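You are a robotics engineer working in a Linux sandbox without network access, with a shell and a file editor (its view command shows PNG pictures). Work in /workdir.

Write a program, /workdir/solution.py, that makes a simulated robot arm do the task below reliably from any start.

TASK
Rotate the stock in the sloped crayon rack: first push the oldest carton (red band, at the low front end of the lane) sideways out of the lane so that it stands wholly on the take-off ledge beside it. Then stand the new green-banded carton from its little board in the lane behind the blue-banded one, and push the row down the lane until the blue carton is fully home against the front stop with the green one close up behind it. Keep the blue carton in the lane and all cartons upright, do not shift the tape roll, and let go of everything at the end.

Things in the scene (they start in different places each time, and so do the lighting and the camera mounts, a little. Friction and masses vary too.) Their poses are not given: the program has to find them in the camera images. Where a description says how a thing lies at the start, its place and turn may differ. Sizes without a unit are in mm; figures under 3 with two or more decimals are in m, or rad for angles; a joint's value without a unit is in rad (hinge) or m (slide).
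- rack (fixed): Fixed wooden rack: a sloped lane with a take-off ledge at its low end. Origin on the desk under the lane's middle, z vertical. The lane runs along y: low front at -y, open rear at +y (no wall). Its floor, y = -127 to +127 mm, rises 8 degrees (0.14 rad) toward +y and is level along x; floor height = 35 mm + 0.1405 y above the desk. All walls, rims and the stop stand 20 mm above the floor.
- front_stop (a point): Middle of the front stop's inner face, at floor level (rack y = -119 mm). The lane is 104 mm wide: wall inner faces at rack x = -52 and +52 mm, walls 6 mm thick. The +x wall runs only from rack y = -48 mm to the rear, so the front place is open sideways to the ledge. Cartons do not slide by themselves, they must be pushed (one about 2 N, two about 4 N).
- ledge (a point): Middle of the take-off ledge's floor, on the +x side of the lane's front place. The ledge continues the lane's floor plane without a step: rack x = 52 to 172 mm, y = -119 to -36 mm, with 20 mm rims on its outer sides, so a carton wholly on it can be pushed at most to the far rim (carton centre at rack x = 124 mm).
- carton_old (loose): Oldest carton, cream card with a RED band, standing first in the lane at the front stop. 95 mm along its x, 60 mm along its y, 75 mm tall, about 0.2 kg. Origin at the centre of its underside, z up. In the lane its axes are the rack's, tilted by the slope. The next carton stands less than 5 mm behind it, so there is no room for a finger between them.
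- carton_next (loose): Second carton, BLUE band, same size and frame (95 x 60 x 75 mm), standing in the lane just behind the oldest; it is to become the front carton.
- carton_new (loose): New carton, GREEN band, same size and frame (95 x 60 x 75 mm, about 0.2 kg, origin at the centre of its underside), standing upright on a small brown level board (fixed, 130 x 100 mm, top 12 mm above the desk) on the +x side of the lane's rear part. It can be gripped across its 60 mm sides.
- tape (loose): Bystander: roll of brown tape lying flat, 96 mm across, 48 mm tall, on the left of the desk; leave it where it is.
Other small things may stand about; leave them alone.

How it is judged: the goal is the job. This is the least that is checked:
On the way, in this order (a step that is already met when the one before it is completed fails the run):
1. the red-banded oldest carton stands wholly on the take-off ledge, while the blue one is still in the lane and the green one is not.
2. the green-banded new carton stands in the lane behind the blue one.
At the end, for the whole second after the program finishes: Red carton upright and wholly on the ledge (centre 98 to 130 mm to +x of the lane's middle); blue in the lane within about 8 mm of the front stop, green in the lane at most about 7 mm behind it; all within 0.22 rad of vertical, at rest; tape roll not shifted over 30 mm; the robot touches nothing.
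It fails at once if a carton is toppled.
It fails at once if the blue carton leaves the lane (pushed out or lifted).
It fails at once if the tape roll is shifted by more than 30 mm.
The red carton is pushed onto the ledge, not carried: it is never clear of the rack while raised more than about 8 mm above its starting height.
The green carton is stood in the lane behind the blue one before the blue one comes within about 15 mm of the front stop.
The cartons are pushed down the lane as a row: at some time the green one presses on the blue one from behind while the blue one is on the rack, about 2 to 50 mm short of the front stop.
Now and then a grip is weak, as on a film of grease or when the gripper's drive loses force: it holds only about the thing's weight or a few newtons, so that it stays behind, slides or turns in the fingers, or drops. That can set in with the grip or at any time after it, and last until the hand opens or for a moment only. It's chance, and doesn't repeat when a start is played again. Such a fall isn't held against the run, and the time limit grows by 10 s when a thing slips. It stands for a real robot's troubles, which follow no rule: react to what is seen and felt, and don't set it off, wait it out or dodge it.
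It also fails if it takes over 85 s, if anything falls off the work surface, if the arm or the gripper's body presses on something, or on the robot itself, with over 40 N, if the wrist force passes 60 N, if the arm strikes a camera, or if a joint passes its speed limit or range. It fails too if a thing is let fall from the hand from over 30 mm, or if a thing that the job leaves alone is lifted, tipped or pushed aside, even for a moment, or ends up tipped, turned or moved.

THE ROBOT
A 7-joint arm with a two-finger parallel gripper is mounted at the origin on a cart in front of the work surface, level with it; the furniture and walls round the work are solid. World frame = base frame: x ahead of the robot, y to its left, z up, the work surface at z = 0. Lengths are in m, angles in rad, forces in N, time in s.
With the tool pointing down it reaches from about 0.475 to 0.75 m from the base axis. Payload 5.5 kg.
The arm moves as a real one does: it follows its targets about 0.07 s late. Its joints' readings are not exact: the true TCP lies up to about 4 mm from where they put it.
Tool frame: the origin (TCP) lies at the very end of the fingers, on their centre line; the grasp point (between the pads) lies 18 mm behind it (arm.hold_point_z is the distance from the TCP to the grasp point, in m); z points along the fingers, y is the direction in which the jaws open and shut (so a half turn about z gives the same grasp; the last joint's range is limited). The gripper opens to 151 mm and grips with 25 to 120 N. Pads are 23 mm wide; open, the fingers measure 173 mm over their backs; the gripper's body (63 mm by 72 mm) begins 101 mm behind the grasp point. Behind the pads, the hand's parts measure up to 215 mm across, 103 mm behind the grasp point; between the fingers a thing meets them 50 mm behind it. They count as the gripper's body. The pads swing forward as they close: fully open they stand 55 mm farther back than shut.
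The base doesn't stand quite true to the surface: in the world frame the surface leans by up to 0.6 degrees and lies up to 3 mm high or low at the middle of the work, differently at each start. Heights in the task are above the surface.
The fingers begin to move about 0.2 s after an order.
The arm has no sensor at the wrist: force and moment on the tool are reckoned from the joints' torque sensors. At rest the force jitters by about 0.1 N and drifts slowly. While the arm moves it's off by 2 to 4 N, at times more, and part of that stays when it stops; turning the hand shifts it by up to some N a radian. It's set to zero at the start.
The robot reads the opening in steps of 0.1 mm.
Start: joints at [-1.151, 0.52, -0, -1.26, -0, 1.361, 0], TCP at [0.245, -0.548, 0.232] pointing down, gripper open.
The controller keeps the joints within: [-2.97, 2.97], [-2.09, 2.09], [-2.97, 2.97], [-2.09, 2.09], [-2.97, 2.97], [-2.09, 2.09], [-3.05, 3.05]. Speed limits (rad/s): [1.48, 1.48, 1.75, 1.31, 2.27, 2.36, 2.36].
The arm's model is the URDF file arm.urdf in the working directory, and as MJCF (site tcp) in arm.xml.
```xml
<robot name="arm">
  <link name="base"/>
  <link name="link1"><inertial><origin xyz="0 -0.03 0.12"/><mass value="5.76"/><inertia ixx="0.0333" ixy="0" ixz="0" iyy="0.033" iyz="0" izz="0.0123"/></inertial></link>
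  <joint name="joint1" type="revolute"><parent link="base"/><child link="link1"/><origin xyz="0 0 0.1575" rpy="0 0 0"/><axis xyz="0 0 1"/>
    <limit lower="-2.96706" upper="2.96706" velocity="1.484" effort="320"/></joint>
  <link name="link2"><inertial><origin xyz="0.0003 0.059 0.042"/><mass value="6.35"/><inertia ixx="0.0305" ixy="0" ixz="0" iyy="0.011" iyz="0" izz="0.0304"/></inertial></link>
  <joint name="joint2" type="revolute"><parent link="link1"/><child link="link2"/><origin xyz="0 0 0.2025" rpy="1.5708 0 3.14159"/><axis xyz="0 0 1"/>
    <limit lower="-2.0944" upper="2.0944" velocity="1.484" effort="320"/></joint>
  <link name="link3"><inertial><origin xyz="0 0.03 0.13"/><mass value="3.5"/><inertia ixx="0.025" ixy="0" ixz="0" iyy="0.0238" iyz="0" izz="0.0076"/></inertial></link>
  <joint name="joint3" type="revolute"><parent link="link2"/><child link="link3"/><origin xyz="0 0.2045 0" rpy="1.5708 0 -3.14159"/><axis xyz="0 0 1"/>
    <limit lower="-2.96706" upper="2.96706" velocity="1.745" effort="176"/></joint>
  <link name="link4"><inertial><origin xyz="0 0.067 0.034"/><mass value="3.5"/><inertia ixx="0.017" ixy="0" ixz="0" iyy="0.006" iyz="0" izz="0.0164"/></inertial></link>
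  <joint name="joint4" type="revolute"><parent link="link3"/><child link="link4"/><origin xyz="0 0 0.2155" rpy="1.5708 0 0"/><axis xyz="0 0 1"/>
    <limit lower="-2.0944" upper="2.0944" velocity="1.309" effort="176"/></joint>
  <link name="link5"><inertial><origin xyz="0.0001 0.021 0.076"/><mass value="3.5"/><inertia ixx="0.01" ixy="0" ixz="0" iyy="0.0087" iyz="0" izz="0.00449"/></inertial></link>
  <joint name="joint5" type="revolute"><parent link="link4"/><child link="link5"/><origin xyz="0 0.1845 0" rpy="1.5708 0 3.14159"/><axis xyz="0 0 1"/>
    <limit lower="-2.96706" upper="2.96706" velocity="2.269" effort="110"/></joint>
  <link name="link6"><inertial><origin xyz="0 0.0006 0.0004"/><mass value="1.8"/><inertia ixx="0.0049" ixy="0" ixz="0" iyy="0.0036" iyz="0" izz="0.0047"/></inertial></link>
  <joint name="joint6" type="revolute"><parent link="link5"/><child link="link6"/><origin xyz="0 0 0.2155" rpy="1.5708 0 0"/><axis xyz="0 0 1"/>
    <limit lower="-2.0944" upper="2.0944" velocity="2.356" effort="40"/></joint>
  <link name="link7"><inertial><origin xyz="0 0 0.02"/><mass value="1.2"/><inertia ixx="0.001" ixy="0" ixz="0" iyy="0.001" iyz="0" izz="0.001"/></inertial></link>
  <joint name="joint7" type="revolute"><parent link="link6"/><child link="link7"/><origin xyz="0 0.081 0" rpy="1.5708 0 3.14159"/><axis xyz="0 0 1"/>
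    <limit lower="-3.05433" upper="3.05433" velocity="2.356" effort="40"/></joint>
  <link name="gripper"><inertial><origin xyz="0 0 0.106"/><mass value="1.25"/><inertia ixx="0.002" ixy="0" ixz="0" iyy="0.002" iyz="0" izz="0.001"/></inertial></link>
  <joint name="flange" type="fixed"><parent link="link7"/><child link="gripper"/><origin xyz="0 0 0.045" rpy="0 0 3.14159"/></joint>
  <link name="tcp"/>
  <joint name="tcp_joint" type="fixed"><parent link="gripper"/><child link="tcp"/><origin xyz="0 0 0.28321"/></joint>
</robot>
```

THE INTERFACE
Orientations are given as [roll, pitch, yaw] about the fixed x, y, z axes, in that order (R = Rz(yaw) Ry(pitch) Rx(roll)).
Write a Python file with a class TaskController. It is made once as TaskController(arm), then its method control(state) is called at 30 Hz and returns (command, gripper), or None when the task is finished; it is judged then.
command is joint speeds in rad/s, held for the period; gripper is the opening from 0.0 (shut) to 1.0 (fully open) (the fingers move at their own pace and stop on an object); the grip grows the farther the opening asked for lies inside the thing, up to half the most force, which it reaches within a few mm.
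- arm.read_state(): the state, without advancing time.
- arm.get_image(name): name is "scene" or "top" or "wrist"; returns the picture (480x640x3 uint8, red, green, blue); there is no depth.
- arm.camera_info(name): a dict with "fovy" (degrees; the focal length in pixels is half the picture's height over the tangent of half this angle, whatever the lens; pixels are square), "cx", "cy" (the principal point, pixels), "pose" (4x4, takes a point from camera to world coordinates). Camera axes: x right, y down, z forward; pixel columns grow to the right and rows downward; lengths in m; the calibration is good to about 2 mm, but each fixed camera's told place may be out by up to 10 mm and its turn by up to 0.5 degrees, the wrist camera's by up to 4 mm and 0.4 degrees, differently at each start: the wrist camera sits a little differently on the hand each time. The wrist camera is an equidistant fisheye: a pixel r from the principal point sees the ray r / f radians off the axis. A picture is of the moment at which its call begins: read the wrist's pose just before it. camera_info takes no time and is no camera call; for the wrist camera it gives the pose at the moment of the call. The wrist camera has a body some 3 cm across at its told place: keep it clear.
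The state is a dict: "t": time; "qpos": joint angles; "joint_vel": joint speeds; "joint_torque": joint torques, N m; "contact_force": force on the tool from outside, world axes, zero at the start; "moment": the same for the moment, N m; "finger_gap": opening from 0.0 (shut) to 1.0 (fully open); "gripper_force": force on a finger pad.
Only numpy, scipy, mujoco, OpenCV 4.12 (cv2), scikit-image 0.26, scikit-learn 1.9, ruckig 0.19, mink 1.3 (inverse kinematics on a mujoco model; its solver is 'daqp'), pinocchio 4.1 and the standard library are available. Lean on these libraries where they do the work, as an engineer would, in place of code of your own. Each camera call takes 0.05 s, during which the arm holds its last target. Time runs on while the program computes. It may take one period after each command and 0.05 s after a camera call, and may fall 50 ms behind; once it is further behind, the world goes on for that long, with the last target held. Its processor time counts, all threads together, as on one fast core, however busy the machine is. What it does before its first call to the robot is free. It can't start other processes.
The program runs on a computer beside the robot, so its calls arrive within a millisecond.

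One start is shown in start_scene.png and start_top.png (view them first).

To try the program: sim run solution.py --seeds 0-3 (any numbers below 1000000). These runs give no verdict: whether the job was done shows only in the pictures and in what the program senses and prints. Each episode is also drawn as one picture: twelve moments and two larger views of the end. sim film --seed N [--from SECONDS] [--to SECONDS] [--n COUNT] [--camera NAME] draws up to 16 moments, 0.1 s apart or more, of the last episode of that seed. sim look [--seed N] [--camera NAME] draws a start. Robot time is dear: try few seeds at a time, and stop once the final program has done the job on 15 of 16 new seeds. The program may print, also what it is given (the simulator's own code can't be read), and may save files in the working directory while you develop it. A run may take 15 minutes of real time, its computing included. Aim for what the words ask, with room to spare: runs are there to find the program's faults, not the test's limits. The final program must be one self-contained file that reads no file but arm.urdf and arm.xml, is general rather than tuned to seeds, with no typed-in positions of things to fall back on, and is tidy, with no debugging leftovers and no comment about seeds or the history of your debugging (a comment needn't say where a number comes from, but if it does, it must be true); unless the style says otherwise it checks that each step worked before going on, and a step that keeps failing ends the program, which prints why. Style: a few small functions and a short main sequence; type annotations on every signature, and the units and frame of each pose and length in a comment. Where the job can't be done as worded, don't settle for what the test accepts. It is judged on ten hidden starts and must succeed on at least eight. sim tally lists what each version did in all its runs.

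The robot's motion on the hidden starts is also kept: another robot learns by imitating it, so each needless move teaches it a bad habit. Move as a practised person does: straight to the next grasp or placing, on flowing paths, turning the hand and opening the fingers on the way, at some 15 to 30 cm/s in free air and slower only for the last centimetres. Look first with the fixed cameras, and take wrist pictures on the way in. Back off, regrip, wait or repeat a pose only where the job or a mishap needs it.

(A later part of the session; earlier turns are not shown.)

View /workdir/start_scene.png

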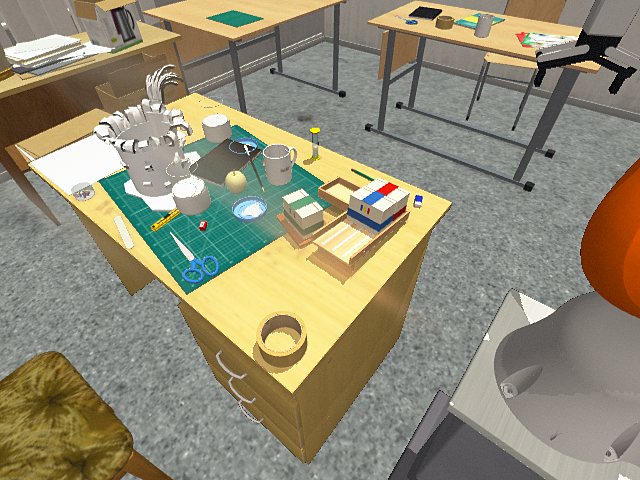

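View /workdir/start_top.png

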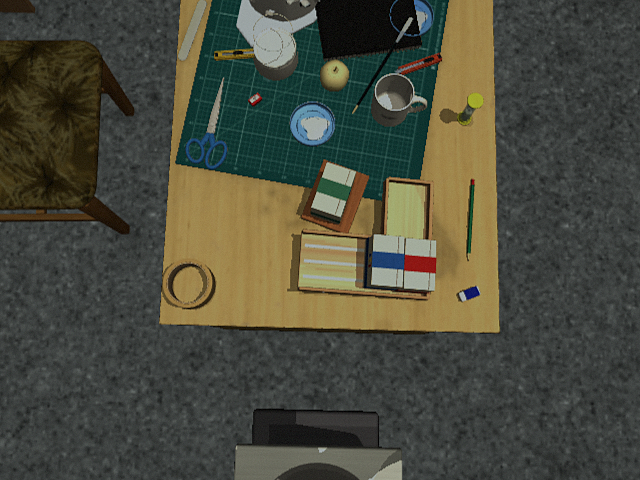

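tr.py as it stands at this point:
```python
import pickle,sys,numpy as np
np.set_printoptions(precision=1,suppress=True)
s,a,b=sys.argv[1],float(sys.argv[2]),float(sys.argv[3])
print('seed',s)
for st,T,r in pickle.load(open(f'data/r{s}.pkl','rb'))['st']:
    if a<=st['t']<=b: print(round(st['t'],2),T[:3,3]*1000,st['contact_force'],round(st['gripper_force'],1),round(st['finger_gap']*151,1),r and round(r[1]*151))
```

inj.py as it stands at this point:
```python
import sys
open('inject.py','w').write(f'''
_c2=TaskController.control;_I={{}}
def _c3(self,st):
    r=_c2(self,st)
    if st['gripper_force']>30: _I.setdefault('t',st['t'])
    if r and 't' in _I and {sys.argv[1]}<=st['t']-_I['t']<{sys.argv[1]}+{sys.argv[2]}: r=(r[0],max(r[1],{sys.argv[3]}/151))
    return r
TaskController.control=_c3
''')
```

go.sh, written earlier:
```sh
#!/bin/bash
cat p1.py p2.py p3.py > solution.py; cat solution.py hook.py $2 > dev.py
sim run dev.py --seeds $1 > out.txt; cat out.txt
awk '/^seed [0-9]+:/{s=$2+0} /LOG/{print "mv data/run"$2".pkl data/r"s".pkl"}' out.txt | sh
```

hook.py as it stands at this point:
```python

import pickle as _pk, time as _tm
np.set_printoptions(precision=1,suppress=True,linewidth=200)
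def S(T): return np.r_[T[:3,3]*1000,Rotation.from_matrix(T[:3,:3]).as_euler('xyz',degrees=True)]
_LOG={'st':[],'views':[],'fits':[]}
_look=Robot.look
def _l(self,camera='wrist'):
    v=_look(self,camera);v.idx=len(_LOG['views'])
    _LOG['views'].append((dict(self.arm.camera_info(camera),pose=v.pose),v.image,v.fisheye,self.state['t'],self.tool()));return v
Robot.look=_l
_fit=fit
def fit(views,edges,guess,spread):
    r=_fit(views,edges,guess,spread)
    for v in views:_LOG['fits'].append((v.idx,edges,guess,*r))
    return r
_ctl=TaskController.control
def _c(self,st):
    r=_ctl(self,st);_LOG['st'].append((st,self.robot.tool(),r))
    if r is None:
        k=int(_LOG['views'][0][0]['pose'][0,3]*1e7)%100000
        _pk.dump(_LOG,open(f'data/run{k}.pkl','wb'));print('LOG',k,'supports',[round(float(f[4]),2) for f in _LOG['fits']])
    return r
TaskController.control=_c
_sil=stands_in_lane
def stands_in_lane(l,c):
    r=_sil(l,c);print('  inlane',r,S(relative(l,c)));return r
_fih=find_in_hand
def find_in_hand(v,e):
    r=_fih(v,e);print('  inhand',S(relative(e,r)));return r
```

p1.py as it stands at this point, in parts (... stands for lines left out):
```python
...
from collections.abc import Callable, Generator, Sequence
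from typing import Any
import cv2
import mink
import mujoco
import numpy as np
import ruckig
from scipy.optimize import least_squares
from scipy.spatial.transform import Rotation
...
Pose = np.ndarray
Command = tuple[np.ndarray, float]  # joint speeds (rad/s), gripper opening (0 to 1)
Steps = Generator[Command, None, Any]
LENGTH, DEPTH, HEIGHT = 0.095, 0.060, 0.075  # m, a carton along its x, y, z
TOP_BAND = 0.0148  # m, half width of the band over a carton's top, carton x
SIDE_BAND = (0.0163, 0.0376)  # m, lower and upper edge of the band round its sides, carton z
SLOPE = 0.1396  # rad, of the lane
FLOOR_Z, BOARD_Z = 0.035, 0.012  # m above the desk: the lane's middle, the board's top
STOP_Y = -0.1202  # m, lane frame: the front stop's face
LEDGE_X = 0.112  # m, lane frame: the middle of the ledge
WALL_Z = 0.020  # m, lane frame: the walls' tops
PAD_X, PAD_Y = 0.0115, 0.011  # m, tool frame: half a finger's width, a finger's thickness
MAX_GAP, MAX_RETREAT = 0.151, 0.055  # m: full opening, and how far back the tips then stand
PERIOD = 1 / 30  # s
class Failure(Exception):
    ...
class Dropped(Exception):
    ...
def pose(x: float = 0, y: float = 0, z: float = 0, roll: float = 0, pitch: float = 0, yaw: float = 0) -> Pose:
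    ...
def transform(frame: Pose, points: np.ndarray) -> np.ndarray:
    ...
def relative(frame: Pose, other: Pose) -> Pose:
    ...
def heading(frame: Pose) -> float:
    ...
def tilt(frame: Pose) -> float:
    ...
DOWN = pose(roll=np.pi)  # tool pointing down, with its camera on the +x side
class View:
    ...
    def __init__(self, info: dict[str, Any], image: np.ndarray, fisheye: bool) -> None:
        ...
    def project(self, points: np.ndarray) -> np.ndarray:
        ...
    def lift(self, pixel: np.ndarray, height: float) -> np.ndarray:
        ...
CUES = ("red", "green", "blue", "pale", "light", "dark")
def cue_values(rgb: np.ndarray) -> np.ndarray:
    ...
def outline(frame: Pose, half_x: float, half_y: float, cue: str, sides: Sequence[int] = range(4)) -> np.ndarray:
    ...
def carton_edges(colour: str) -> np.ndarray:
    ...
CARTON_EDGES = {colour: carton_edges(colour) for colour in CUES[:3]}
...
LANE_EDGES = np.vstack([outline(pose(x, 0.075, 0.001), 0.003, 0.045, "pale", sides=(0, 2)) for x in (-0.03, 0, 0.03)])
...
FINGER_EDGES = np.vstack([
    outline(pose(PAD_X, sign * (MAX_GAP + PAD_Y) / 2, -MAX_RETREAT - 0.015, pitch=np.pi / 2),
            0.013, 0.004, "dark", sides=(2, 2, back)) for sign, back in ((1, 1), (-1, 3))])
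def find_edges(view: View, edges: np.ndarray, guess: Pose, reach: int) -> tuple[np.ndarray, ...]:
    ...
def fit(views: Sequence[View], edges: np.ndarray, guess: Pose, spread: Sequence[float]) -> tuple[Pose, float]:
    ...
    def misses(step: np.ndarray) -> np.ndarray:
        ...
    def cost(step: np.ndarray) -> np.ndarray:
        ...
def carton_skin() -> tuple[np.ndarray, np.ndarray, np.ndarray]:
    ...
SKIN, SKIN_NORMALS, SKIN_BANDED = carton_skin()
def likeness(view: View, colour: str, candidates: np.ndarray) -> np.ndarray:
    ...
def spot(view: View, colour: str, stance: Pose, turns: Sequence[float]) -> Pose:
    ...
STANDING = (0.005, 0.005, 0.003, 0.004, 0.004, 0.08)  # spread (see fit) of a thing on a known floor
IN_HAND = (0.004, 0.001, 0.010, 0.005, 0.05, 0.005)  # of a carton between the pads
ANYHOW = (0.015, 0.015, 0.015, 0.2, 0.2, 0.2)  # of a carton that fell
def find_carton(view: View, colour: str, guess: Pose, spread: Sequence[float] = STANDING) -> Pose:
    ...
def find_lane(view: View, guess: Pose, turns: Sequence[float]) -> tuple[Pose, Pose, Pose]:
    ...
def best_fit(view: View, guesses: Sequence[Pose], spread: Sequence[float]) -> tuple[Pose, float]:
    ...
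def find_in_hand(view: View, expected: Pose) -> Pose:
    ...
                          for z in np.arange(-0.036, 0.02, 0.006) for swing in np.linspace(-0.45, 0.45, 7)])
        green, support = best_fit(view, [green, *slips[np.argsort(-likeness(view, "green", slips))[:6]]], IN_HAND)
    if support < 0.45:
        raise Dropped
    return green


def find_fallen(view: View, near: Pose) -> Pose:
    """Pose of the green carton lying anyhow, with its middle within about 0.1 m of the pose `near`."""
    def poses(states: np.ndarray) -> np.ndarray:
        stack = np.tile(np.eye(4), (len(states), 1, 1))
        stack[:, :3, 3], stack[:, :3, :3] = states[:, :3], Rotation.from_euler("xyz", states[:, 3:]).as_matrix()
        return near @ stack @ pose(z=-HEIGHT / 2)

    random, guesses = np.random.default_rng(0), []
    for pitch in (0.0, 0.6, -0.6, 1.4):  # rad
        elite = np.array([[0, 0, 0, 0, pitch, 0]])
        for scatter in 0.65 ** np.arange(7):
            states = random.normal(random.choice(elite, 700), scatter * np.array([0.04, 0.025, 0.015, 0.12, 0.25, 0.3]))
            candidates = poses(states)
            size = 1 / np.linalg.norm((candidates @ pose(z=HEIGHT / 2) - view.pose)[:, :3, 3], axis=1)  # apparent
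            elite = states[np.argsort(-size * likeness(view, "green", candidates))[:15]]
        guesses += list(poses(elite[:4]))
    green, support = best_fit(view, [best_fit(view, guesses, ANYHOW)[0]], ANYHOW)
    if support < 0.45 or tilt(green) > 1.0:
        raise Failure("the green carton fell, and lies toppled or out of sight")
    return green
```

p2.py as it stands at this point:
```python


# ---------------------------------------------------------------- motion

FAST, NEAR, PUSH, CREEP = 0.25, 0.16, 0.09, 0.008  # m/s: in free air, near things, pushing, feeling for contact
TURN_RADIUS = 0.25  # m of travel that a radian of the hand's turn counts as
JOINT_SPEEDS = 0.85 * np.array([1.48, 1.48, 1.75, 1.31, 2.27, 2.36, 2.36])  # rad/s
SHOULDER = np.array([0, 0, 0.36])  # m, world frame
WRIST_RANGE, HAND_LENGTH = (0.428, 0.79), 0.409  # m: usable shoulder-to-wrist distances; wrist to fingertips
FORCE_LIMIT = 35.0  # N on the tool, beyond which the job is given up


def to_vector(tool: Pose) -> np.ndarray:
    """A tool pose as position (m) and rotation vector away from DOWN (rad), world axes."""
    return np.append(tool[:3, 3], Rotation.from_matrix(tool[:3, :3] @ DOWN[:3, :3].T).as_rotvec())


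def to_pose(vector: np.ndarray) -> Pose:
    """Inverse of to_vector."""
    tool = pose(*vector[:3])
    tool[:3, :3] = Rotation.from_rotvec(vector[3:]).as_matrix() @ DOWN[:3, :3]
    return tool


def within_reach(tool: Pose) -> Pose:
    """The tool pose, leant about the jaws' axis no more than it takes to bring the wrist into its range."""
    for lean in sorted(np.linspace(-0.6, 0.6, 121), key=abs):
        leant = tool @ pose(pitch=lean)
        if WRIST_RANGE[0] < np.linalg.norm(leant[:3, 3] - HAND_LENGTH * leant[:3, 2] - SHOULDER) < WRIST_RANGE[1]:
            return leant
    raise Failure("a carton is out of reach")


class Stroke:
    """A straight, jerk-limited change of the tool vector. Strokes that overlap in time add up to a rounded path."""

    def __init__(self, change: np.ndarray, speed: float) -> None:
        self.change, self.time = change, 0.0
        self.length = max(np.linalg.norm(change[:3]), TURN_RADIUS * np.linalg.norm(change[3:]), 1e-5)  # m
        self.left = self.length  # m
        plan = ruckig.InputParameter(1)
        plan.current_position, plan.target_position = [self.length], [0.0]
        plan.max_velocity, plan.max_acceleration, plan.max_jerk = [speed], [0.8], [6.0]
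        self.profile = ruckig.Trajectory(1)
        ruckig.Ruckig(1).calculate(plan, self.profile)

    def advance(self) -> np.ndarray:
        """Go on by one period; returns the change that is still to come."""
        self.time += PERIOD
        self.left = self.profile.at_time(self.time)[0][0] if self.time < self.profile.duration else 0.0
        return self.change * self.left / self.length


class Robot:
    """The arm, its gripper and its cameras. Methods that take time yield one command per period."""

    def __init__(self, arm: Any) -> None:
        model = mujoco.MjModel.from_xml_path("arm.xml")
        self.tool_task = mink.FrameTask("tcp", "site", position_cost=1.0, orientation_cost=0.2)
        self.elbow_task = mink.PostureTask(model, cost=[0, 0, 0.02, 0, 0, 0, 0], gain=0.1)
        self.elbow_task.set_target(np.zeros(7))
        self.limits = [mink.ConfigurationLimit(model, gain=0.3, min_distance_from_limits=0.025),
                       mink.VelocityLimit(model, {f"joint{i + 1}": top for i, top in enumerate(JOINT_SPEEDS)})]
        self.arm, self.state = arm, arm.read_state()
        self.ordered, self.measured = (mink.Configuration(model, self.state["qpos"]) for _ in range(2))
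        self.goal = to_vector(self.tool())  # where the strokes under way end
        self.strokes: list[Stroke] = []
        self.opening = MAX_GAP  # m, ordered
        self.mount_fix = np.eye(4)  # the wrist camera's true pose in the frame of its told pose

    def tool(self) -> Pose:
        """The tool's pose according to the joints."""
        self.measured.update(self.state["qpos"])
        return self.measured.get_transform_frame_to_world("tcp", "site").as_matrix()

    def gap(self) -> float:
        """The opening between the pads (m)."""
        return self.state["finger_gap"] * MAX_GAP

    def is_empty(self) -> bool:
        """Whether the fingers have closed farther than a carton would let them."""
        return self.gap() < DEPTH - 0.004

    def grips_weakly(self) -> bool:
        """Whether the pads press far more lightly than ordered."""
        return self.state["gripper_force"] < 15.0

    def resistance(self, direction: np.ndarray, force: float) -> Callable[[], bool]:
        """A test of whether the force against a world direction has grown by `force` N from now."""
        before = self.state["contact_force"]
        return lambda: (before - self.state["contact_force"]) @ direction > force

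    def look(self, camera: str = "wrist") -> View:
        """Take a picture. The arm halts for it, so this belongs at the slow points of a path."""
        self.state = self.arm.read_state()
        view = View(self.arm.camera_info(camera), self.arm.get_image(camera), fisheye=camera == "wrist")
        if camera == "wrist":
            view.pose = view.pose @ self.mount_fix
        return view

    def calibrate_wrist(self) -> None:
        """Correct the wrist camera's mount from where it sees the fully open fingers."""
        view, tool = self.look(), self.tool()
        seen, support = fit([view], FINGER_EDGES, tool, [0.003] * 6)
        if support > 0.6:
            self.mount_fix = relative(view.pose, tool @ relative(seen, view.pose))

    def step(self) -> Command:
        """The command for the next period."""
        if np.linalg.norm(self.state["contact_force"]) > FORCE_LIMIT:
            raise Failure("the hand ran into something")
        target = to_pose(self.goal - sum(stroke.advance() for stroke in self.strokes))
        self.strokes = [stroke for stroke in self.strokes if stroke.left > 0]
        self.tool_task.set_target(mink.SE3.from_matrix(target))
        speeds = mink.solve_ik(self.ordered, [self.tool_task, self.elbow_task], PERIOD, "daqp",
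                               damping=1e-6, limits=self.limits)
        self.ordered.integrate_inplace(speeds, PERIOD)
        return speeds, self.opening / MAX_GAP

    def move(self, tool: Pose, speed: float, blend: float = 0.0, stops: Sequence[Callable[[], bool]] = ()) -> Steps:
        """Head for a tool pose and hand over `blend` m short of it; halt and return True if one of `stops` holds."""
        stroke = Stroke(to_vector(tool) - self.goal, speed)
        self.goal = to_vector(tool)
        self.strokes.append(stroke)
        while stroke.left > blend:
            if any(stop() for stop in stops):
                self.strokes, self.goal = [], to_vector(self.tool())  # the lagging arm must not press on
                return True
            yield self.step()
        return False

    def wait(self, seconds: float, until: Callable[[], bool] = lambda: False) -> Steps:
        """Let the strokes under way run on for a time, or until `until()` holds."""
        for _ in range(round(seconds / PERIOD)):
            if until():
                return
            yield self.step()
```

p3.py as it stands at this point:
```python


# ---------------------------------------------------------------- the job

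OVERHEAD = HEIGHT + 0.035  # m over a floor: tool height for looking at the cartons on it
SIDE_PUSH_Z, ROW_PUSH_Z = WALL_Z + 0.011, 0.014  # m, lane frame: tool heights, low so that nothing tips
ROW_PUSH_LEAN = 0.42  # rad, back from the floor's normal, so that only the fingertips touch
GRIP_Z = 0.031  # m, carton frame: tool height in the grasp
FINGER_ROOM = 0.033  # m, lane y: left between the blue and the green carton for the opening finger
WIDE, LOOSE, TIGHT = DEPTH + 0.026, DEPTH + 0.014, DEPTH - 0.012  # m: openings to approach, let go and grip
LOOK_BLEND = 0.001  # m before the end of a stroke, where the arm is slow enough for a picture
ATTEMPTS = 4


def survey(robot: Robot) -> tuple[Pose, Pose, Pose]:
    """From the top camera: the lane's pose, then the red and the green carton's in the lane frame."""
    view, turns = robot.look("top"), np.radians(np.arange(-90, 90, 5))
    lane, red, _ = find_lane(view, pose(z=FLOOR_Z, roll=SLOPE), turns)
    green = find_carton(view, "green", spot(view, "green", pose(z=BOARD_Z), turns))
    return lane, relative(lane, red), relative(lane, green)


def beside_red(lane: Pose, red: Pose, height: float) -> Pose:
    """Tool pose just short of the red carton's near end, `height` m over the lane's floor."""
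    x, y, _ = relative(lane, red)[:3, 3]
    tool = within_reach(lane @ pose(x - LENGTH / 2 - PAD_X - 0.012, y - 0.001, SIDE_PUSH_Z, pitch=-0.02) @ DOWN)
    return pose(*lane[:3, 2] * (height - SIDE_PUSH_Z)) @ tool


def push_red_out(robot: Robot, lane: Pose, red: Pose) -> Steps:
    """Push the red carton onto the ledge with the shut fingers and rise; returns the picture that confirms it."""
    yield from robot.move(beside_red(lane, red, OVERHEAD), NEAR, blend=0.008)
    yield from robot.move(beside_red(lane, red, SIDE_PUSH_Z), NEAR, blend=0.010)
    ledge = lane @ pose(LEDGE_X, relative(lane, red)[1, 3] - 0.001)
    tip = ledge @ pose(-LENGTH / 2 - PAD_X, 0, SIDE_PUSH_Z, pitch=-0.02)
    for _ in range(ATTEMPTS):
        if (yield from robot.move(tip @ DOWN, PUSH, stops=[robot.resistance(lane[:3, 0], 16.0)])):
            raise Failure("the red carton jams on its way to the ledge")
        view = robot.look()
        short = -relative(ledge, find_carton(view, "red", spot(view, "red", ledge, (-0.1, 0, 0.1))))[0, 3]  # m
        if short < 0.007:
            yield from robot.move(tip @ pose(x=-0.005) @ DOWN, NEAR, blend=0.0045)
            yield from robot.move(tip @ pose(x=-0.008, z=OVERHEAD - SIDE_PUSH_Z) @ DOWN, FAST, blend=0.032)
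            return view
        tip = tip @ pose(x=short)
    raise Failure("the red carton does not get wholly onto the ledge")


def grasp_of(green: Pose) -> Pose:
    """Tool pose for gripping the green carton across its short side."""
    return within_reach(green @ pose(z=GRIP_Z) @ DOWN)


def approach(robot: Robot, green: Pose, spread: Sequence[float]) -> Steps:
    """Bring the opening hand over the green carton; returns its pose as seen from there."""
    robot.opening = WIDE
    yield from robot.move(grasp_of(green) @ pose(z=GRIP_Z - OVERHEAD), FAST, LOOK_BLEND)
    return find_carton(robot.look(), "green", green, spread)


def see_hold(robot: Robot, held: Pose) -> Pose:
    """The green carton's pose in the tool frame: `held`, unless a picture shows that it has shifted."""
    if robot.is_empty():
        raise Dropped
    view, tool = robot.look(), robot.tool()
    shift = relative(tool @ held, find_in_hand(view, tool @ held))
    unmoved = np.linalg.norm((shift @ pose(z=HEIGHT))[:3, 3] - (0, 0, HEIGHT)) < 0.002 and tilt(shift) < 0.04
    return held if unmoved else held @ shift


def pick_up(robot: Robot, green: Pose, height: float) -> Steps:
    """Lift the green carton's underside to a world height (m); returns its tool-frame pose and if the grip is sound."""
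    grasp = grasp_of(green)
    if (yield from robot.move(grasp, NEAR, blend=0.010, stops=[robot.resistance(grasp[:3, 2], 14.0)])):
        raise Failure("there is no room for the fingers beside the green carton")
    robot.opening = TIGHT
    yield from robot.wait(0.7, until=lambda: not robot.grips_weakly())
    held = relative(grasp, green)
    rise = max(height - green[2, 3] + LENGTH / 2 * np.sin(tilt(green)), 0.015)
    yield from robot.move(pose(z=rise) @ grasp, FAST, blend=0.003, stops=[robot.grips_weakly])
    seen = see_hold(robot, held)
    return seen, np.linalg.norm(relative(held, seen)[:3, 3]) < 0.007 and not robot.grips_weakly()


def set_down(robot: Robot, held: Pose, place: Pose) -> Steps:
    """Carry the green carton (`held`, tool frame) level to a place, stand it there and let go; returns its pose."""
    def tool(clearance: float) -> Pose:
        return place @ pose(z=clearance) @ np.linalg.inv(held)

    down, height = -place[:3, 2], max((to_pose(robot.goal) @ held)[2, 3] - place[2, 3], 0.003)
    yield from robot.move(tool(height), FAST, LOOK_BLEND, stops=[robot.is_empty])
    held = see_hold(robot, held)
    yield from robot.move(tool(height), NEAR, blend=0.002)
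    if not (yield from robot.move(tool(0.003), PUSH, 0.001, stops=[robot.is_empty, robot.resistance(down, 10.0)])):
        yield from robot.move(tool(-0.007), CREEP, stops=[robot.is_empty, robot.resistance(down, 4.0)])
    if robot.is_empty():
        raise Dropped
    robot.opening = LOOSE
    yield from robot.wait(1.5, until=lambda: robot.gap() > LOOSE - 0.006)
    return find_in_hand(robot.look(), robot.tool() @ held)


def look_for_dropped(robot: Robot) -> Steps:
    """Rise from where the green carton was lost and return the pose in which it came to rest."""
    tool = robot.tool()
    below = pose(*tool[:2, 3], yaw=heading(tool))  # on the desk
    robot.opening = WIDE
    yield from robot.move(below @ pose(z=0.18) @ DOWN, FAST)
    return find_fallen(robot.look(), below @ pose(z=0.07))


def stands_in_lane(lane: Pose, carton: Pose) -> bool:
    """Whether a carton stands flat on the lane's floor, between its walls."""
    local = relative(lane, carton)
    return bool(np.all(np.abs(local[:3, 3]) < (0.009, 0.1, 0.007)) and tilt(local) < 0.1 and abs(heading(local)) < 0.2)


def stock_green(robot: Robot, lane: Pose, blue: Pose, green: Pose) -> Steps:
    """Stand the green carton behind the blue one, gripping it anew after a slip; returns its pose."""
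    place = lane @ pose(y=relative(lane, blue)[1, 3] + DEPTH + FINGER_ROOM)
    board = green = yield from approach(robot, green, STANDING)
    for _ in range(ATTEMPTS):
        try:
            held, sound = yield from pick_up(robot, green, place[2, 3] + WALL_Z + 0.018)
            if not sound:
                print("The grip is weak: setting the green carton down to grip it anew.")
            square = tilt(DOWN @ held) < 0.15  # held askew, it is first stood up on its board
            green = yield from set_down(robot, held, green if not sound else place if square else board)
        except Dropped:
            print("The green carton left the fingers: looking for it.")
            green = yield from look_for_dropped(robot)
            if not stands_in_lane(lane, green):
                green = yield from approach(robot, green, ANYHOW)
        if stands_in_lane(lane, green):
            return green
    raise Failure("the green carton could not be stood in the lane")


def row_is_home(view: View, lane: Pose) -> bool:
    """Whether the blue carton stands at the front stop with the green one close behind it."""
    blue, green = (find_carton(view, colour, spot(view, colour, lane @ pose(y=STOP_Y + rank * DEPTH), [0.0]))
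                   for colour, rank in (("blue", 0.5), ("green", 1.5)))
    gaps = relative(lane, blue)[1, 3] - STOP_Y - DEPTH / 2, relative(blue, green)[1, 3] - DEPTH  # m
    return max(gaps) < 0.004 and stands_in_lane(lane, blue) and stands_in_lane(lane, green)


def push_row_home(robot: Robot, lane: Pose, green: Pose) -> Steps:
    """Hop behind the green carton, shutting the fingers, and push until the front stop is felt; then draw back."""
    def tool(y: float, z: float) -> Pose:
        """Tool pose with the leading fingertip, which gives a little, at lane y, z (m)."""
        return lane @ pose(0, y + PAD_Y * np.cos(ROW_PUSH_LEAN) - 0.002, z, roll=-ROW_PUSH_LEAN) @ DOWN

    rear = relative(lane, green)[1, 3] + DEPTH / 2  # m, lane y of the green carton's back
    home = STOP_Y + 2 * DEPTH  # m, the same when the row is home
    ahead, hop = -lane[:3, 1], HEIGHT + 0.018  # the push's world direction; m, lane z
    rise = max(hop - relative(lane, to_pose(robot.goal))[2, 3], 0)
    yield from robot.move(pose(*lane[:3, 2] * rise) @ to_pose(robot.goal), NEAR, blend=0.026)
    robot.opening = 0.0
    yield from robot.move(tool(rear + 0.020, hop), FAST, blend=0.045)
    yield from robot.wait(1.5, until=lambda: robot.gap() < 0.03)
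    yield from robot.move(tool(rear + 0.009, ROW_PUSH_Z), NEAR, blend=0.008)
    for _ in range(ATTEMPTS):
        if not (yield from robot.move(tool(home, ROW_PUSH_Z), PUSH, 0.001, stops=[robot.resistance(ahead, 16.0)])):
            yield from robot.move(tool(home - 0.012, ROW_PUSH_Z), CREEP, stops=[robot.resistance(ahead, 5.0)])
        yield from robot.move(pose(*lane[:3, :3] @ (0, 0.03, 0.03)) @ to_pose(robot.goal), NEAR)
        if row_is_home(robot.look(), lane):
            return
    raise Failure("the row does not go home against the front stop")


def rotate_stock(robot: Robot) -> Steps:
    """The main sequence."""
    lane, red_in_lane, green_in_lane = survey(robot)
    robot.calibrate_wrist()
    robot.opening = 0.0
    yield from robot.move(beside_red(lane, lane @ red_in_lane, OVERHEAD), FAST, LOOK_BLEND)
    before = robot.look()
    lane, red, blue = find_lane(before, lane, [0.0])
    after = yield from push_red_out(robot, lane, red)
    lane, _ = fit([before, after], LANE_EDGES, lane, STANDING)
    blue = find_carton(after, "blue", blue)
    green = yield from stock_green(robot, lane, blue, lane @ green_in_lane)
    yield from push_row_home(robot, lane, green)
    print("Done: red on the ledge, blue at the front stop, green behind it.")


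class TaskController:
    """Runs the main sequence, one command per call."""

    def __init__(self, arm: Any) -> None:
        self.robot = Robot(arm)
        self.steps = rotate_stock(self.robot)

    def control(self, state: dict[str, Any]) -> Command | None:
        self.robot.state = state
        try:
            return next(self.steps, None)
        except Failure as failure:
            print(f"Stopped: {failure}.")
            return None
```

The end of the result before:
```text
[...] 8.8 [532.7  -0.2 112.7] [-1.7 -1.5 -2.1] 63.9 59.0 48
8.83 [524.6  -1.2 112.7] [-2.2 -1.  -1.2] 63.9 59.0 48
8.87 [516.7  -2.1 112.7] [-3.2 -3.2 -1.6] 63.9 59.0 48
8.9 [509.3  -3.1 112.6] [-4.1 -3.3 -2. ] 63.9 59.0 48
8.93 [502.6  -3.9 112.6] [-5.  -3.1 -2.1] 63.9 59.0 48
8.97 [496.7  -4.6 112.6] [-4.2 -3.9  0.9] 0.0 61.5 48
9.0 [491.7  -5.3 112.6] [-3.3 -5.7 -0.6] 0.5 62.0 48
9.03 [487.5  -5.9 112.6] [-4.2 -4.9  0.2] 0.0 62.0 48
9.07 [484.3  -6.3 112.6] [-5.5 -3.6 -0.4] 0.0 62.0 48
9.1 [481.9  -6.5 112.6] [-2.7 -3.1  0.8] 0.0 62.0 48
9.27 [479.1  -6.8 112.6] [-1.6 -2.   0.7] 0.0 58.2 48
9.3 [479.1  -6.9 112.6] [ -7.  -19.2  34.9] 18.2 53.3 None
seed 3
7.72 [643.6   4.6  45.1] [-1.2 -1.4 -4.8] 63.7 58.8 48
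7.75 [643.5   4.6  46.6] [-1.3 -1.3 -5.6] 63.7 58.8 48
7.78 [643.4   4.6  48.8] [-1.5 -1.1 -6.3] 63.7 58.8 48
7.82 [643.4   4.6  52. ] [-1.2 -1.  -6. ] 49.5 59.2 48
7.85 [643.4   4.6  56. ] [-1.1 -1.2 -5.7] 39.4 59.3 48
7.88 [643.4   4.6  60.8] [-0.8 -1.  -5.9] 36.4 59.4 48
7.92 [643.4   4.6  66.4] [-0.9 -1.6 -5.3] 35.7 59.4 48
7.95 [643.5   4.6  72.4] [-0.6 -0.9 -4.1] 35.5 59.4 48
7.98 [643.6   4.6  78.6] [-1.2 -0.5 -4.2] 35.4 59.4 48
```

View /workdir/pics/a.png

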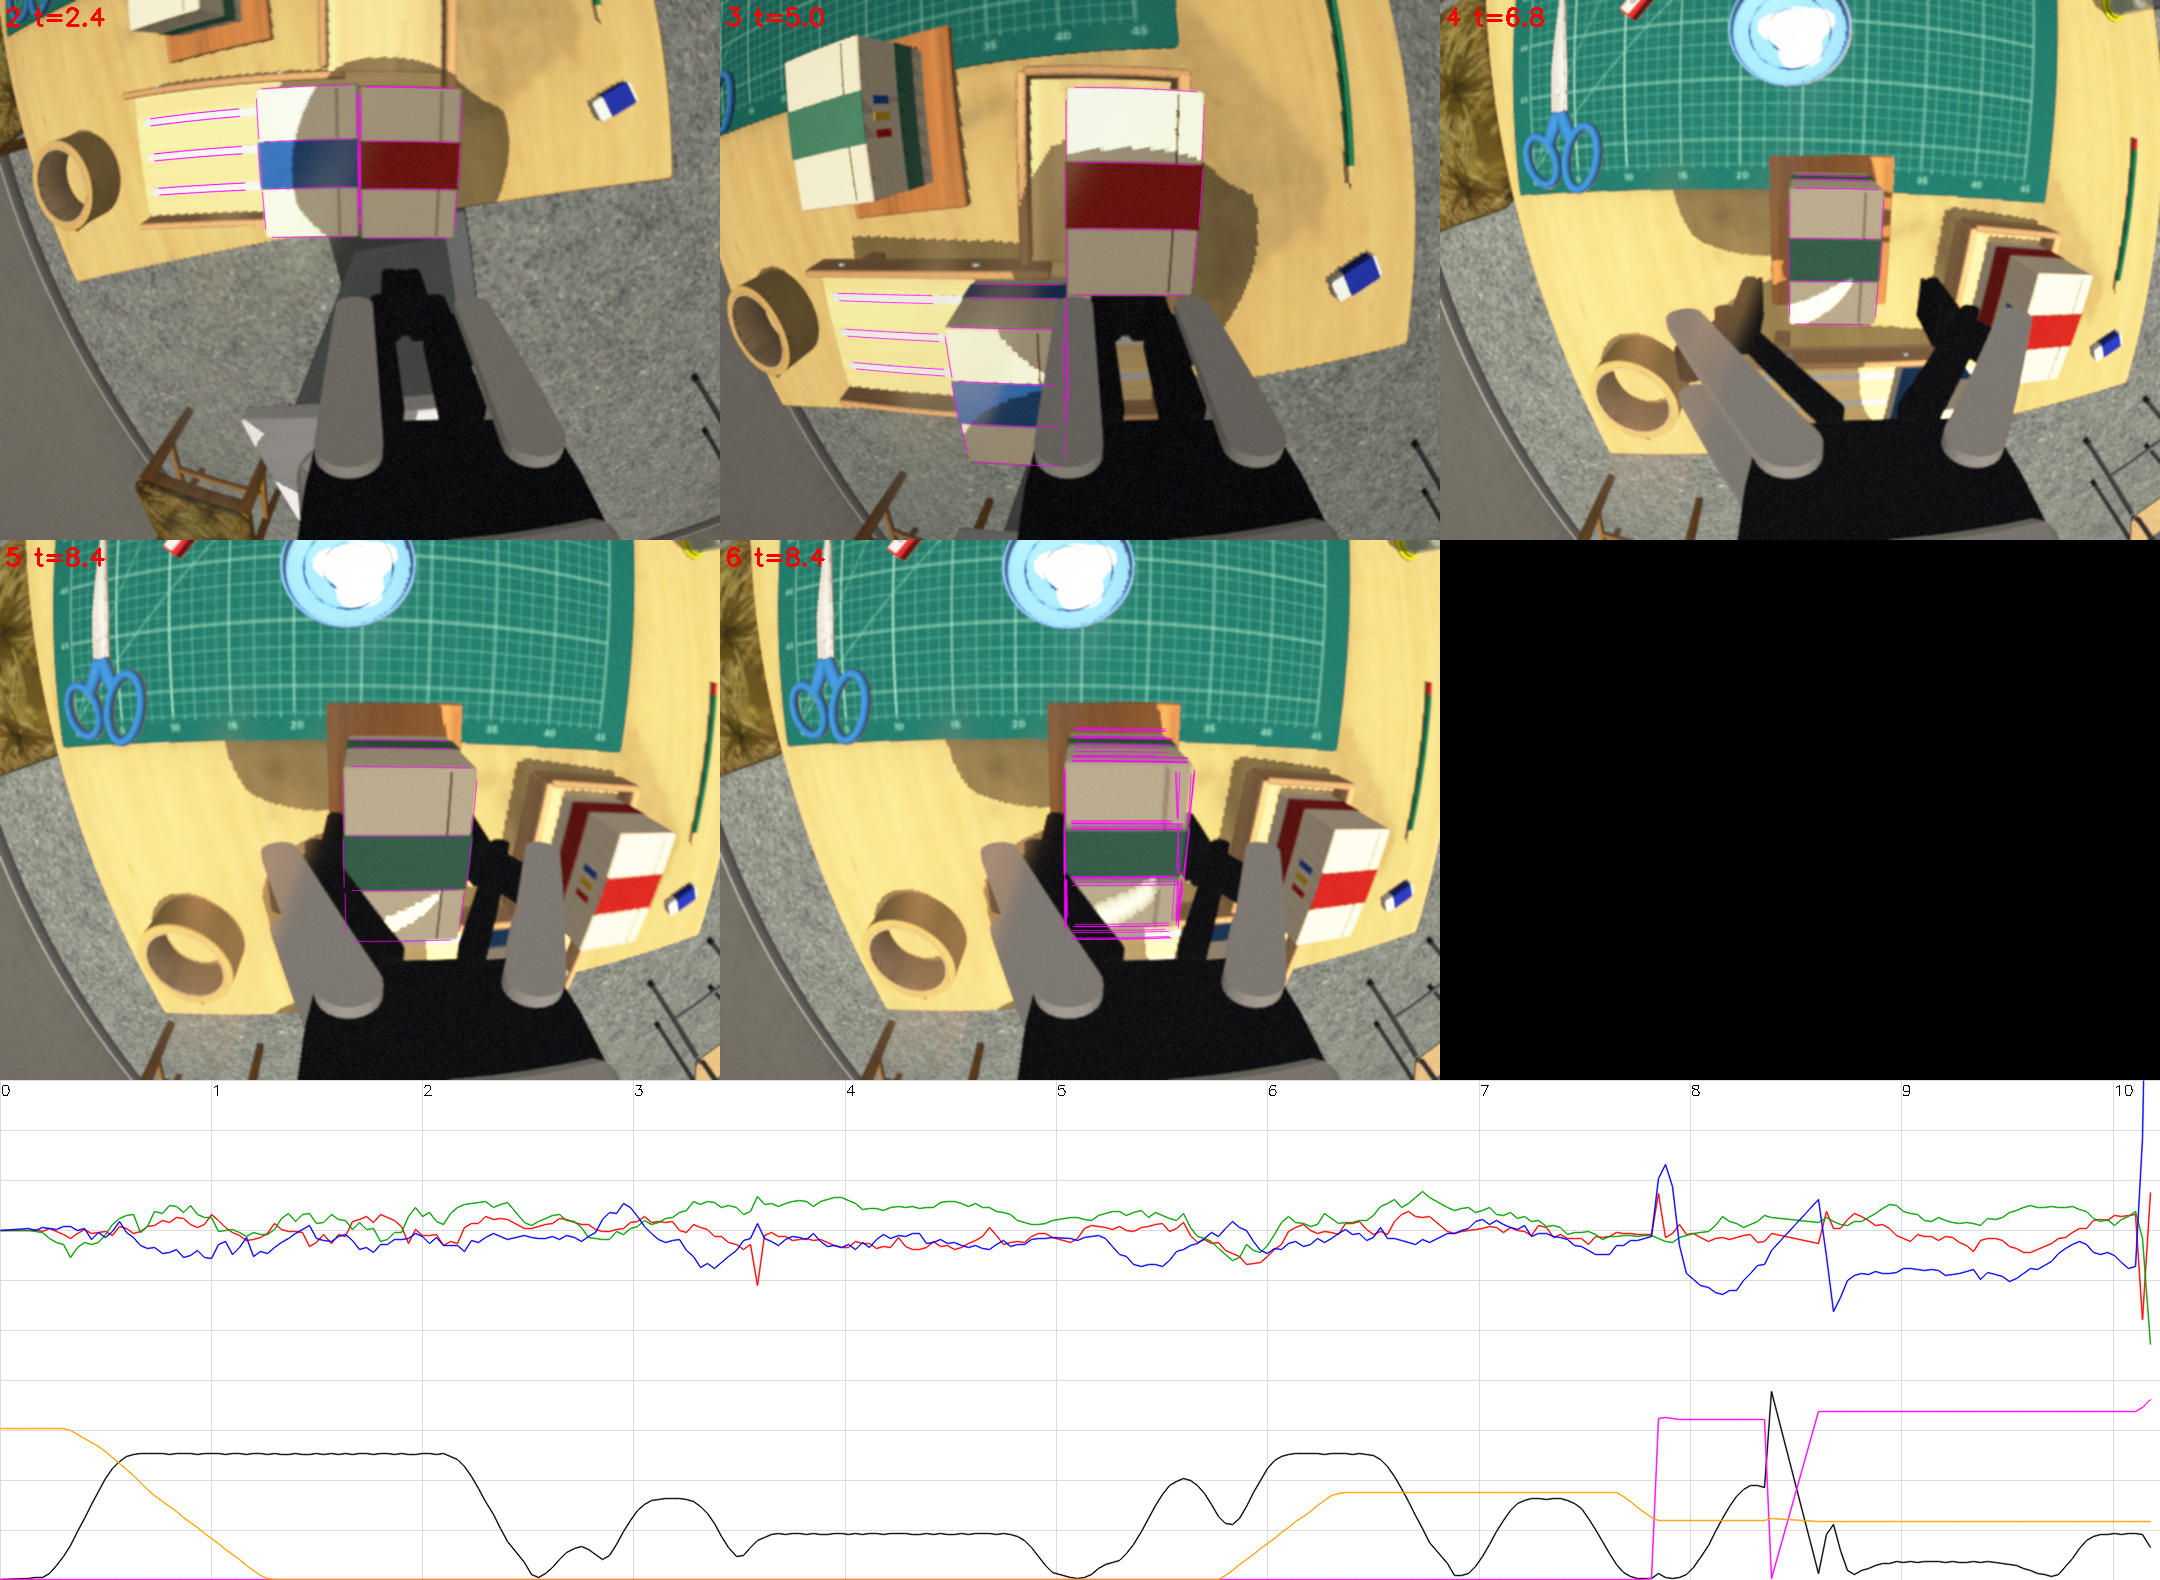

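```bash
cd /workdir; python3 tr.py 18 8.95 10; python3 tr.py 21 9.98 11;  python3 tr.py 19 9.9 11
```

```text
seed 18
8.95 [664.8  24.3  53.8] [ 0.2 -2.3 -0. ] 29.7 59.4 74
8.98 [664.8  24.3  53.8] [ 0.2 -2.1  1.5] 0.0 63.2 74
9.02 [664.8  24.3  53.8] [ 0.2 -2.1  1.5] 0.0 68.4 48
9.1 [664.8  24.3  53.9] [ 0.3 -2.2  1.3] 0.0 73.9 48
9.13 [664.9  24.3  53.9] [ 0.5 -2.2  1.7] 0.0 74.0 48
9.17 [664.9  24.3  53.7] [ 0.6 -2.   2.1] 0.0 74.0 48
9.2 [664.9  24.3  53.4] [ 0.8 -2.   2.5] 0.0 74.0 48
9.23 [664.9  24.3  52.6] [ 0.5 -1.8  2.7] 0.0 74.0 48
9.27 [664.9  24.2  51.4] [ 0.8 -1.8  2.8] 0.0 74.0 48
9.3 [665.   24.2  49.9] [ 0.5 -1.9  2.4] 0.0 70.2 48
9.33 [664.9  24.1  48.3] [ 0.1 -2.2  1.6] 0.0 65.1 48
9.37 [664.8  24.   46.8] [-2.1  0.6 15.7] 10.7 59.9 48
9.4 [664.9  24.   46.5] [-13.1  -1.6  59.3] 57.9 59.2 None
seed 21
9.98 [531.8  41.4  94.1] [1.  1.  1.2] 0.5 61.0 48
10.02 [531.9  41.8  91.1] [1.1 1.2 2.1] 0.5 61.0 48
10.05 [532.   42.2  88.2] [1.1 1.  1.8] 0.5 61.0 48
10.08 [532.1  42.5  85.4] [0.5 1.2 1.2] 0.6 61.0 48
10.12 [532.1  42.9  83.2] [-18.9 -10.1  88.2] 46.9 59.3 None
seed 19
9.91 [634.2  18.2 106.6] [ 0.9  1.2 -2.2] 67.0 57.1 48
9.94 [634.1  18.2 103.6] [ 1.   0.8 -2.4] 67.0 57.1 48
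9.97 [634.1  18.2 100.7] [ 0.9  1.  -2.2] 67.0 57.1 48
10.01 [634.1  18.2  97.6] [ 1.5  0.5 -2.6] 67.0 57.1 48
10.04 [634.1  18.2  94.6] [ 1.3  1.1 -3.2] 67.0 57.1 48
10.07 [634.   18.2  91.6] [ 1.4  1.3 -3.9] 67.0 57.1 48
10.11 [634.   18.2  88.6] [ 1.6  1.8 -3.7] 67.0 57.1 48
10.14 [634.   18.2  85.6] [-8.9 -0.8  9.1] 68.8 57.1 74
10.18 [635.8  18.3  84.6] [  3.8 -11.4  52.5] 71.8 57.2 None
```

```bash
cd /workdir; cat > ed.py <<'E'
def edit(f,*pairs):
    s=open(f).read()
    for a,b in pairs:
        assert a in s,a
        s=s.replace(a,b)
    open(f,'w').write(s)
def between(f,a,b,new):
    s=open(f).read();open(f,'w').write(s[:s.index(a)]+new+s[s.index(b):])
E
python3 - <<'E'
from ed import *
between('p1.py','def find_in_hand','def find_fallen','''def find_in_hand(view: View, expected: Pose) -> Pose | None:
    """Pose of the green carton between the fingers, where it may have slid or swung; None if it is not seen there."""
    green, support = best_fit(view, [expected], IN_HAND)
    if support < 0.65:
        slips = np.array([expected @ pose(x, 0, HEIGHT + z, pitch=swing) @ pose(z=-HEIGHT) for x in (-0.008, 0, 0.008)
                          for z in np.arange(-0.036, 0.02, 0.006) for swing in np.linspace(-0.45, 0.45, 7)])
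        green, support = best_fit(view, [green, *slips[np.argsort(-likeness(view, "green", slips))[:8]]], IN_HAND)
    return green if support > 0.5 else None


''')
edit('p2.py',('["gripper_force"] < 15.0','["gripper_force"] < 0.75 * GRIP_FORCE'),
('FORCE_LIMIT = 35.0  # N on the tool, beyond which the job is given up','GRIP_FORCE = 60.0  # N on a pad in a sound grip\nFORCE_LIMIT, FORCE_PATIENCE = 35.0, 0.2  # N on the tool, and s for which it may last before the job is given up'),
('''        if np.linalg.norm(self.state["contact_force"]) > FORCE_LIMIT:
''','''        self.strained = self.strained + PERIOD if np.linalg.norm(self.state["contact_force"]) > FORCE_LIMIT else 0.0
        if self.strained > FORCE_PATIENCE:
'''),
('''        self.mount_fix = np.eye(4)''','''        self.strained = 0.0  # s for which the force has been over its limit
        self.mount_fix = np.eye(4)'''),
('''    def look(self''','''    def bump(self) -> Callable[[], bool]:
        """A test of whether the force on the tool has changed from now by more than free motion explains."""
        before = self.state["contact_force"]
        return lambda: np.linalg.norm(self.state["contact_force"] - before) > BUMP_FORCE

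    def grip_change(self) -> Callable[[], bool]:
        """A test of whether the grip has slackened or tightened from now."""
        before = self.state["gripper_force"]
        return lambda: abs(self.state["gripper_force"] - before) > 0.25 * GRIP_FORCE or self.is_empty()

    def look(self'''),
('GRIP_FORCE = 60.0  # N on a pad in a sound grip','GRIP_FORCE, BUMP_FORCE = 60.0, 14.0  # N: on a pad in a sound grip; on the tool when it meets something solid'))
edit('p3.py',('robot.resistance(lane[:3, 0], 16.0)','robot.bump()'),('robot.resistance(ahead, 16.0)','robot.bump()'),
('LOOK_BLEND = ','CARRY_Z = WALL_Z + 0.018  # m over its place: the underside of the carried carton\nLOWER, WARY = 0.07, 0.025  # m/s: lowering a carton in a sound grip, in a doubtful one\nLOOK_BLEND = '),
('place[2, 3] + WALL_Z + 0.018','place[2, 3] + CARRY_Z'),('set_down(robot, held, green if','set_down(robot, held, sound, green if'))
between('p3.py','def see_hold','def look_for_dropped','''def check_hold(robot: Robot, held: Pose) -> Steps:
    """Return the green carton's tool-frame pose, last known as `held`, and whether the grip is sound."""
    if not robot.grips_weakly():
        view, expected = robot.look(), robot.tool() @ held
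        green, support = best_fit(view, [expected], IN_HAND)
        shift = relative(expected, green)
        slide = np.linalg.norm((shift @ pose(z=HEIGHT))[:3, 3] - (0, 0, HEIGHT))  # m, of its top
        if support > 0.55 and slide < 0.006:
            return (held if slide < 0.002 and tilt(shift) < 0.04 else held @ shift), True
    yield from robot.wait(0.2)  # a falling carton blurs the picture
    if robot.is_empty():
        raise Dropped
    green = find_in_hand(robot.look(), robot.tool() @ held)
    return (held if green is None else relative(robot.tool(), green)), False


def pick_up(robot: Robot, green: Pose, height: float) -> Steps:
    """Grip the green carton and lift its underside to a world height (m); returns what check_hold does."""
    grasp = grasp_of(green)
    if (yield from robot.move(grasp, NEAR, blend=0.002, stops=[robot.bump()])):
        raise Failure("there is no room for the fingers beside the green carton")
    robot.opening = TIGHT
    yield from robot.wait(0.6, until=lambda: not robot.grips_weakly())
    rise = max(height - green[2, 3] + LENGTH / 2 * np.sin(tilt(green)), 0.015)  # m
    yield from robot.move(pose(z=rise) @ grasp, FAST, blend=0.004, stops=[robot.grips_weakly])
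    return (yield from check_hold(robot, relative(grasp, green)))


def lower(robot: Robot, held: Pose, sound: bool, place: Pose) -> Steps:
    """Lower the carton (`held`, tool frame) until it is felt to stand; returns False if the grip changes first."""
    slipping, to_tool = robot.grip_change(), np.linalg.inv(held)
    close = place @ pose(z=min(relative(place, to_pose(robot.goal) @ held)[2, 3], 0.003))
    if not (yield from robot.move(close @ to_tool, LOWER if sound else WARY, 0.001, stops=[slipping, robot.bump()])):
        touch = robot.resistance(-place[:3, 2], 4.0)
        yield from robot.move(close @ pose(z=-0.009) @ to_tool, CREEP, stops=[slipping, touch])
    return not slipping()


def set_down(robot: Robot, held: Pose, sound: bool, place: Pose) -> Steps:
    """Carry the green carton (`held`, tool frame) over a place and stand it there; returns its tool-frame pose."""
    for _ in range(2 * ATTEMPTS):
        local = relative(place, to_pose(robot.goal) @ held)
        if np.hypot(*local[:2, 3]) > 0.003 or tilt(local) > 0.06:
            if local[2, 3] < WALL_Z + 0.008:
                yield from robot.move(pose(z=CARRY_Z - local[2, 3]) @ to_pose(robot.goal), NEAR, blend=0.005)
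            over = place @ pose(z=CARRY_Z) @ np.linalg.inv(held)
            yield from robot.move(over, FAST, LOOK_BLEND, stops=[robot.is_empty, robot.bump()])
        elif (yield from lower(robot, held, sound, place)):
            return held
        held, still_sound = yield from check_hold(robot, held)
        sound = sound and still_sound
    raise Failure("the green carton keeps shifting in the fingers")


def let_go(robot: Robot, held: Pose) -> Steps:
    """Open the fingers; returns the pose in which the green carton (`held`, tool frame) is then seen."""
    robot.opening = LOOSE
    yield from robot.wait(1.5, until=lambda: robot.gap() > LOOSE - 0.006)
    green = find_in_hand(robot.look(), robot.tool() @ held)
    if green is None:
        raise Dropped
    return green


''')
edit('p3.py',('''            green = yield from set_down(robot, held, sound, green if not sound else place if square else board)
''','''            held = yield from set_down(robot, held, sound, green if not sound else place if square else board)
            green = yield from let_go(robot, held)
'''))
edit('hook.py',("S(relative(e,r)))","r is not None and S(relative(e,r)))"))
E
(python3 inj.py 0 0.3 61; ./go.sh 18 inject.py;python3 inj.py 0.3 0.09 60.5; ./go.sh 19 inject.py; python3 inj.py 1.25 0.3 62; ./go.sh 20 inject.py;  python3 inj.py 1.7 0.3 61; ./go.sh 21 inject.py;  python3 inj.py .5 0.3 63; ./go.sh 22 inject.py; python3 inj.py .95 0.3 63; ./go.sh 23 inject.py) | grep -v 'LOG\|^1 run'
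```

```text
seed 18: ran (18.05 s, 0.05 s of it while the program computed)
  peaks (forces smoothed over 0.04 s; joint_speed as a share of its limit): {'wrist_N': 17.24, 'joint_speed': 0.73}
  printed:
      inhand [ 0.3 -0.3 -4.9 -0.1 -0.2 -0.5]
    The grip is weak: setting the green carton down to grip it anew.
      inhand [ 0.   0.  -0.9 -0.  -0.2 -0.2]
      inhand [ 0.3 -0.1  0.4 -0.  -0.3 -0.2]
      inlane False [151.9  74.5 -32.8  -7.6   2.4  19.3]
      inhand [ 0.2 -0.6 -0.5  0.1 -0.4 -0. ]
      inlane True [ 0.2 63.1  0.   0.1 -0.4 -0. ]
      inlane True [  0.8 -93.6  -0.1  -0.   -0.   -0.1]
      inlane True [  0.5 -32.4   0.1   0.1  -0.1  -0.3]
    Done: red on the ledge, blue at the front stop, green behind it.
seed 18 drawn, picture: /workdir/pics/film_33_18.png
seed 19: ran (20.25 s)
  peaks (forces smoothed over 0.04 s; joint_speed as a share of its limit): {'wrist_N': 11.55, 'joint_speed': 0.67}
  printed:
      inhand [ 0.2 -0.1 -9.6  0.  -0.4 -0.1]
    The grip is weak: setting the green carton down to grip it anew.
      inhand [ 0.3 -0.3  0.   0.1 -0.6 -0. ]
      inlane False [152.9  66.8 -32.9  -7.9   0.2   4.2]
      inhand [ 0.2 -0.9 -0.8  0.2 -0.5 -0. ]
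      inlane True [ 0.1 63.3 -0.7  0.2 -0.4 -0. ]
      inlane True [  0.4 -93.6  -0.9   0.   -0.   -0.1]
      inlane True [  0.6 -32.4  -0.4   0.2  -0.   -0.2]
    Done: red on the ledge, blue at the front stop, green behind it.
seed 19 drawn, picture: /workdir/pics/film_34_19.png
seed 20: ran (16.27 s, 0.59 s of it while the program computed)
  peaks (forces smoothed over 0.04 s; joint_speed as a share of its limit): {'wrist_N': 42.62, 'joint_speed': 0.64}
  printed:
      inhand [ -3.3  -1.9 -40.8   0.4   1.9   0.6]
    The green carton left the fingers: looking for it.
      inlane True [-0.4 63.5 -1.  -0.7  0.   2.7]
      inlane True [-0.4 63.5 -1.  -0.7  0.   2.7]
      inlane True [  3.  -94.6  -0.3   0.1   0.1  -0.2]
      inlane True [ -0.3 -32.8  -0.1   0.1  -0.   -0.3]
    Done: red on the ledge, blue at the front stop, green behind it.
seed 20 drawn, picture: /workdir/pics/film_35_20.png
seed 21: ran (15.66 s, 0.11 s of it while the program computed)
  peaks (forces smoothed over 0.04 s; joint_speed as a share of its limit): {'wrist_N': 19.76, 'joint_speed': 0.81}
  printed:
      inhand [ -0.6  -0.7 -30.7   0.    0.4  -0. ]
      inhand [-0.9  0.3 -1.7 -0.   0.4  0.1]
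      inlane True [-1.2 63.8 -0.5 -0.   0.8  0. ]
      inlane True [ -0.1 -92.5   2.5   0.    0.2  -0. ]
      inlane True [  1.  -32.    1.7  -0.2   0.2   0.1]
    Done: red on the ledge, blue at the front stop, green behind it.
seed 21 drawn, picture: /workdir/pics/film_36_21.png
seed 22: ran (20.19 s, 0.56 s of it while the program computed)
  peaks (forces smoothed over 0.04 s; joint_speed as a share of its limit): {'wrist_N': 13.27, 'joint_speed': 0.76}
  printed:
    The green carton left the fingers: looking for it.
      inlane False [140.7  44.6 -33.4  -9.2  -1.5 -16.1]
      inlane False [140.6  45.2 -33.3  -8.3  -1.4 -16.2]
      inhand [ 0.9 -0.6  0.   0.1  0.2 -0.3]
      inlane True [ 0.9 62.7 -1.5  0.1  0.2 -0.3]
      inlane True [  3.2 -91.8  -0.    0.    0.1   0.2]
      inlane True [  2.3 -32.3  -0.6  -0.    0.1   0.1]
    Done: red on the ledge, blue at the front stop, green behind it.
seed 22 drawn, picture: /workdir/pics/film_37_22.png
seed 23: ran (17.86 s, 0.16 s of it while the program computed)
  peaks (forces smoothed over 0.04 s; joint_speed as a share of its limit): {'wrist_N': 15.17, 'joint_speed': 0.83}
  printed:
      inhand [ 32.4  -1.2 -18.8  -0.1 -23.6  -0.6]
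      inhand [ 3.5 -0.9 -1.  -0.3 -0.  -0.9]
      inlane True [ 3.6 62.9  2.2 -0.3 -0.  -0.9]
      inlane True [  0.2 -93.1   2.   -0.1  -0.    0.1]
      inlane True [  4.7 -32.7   1.4  -0.2   0.1   0.1]
    Done: red on the ledge, blue at the front stop, green behind it.
seed 23 drawn, picture: /workdir/pics/film_38_23.png
```

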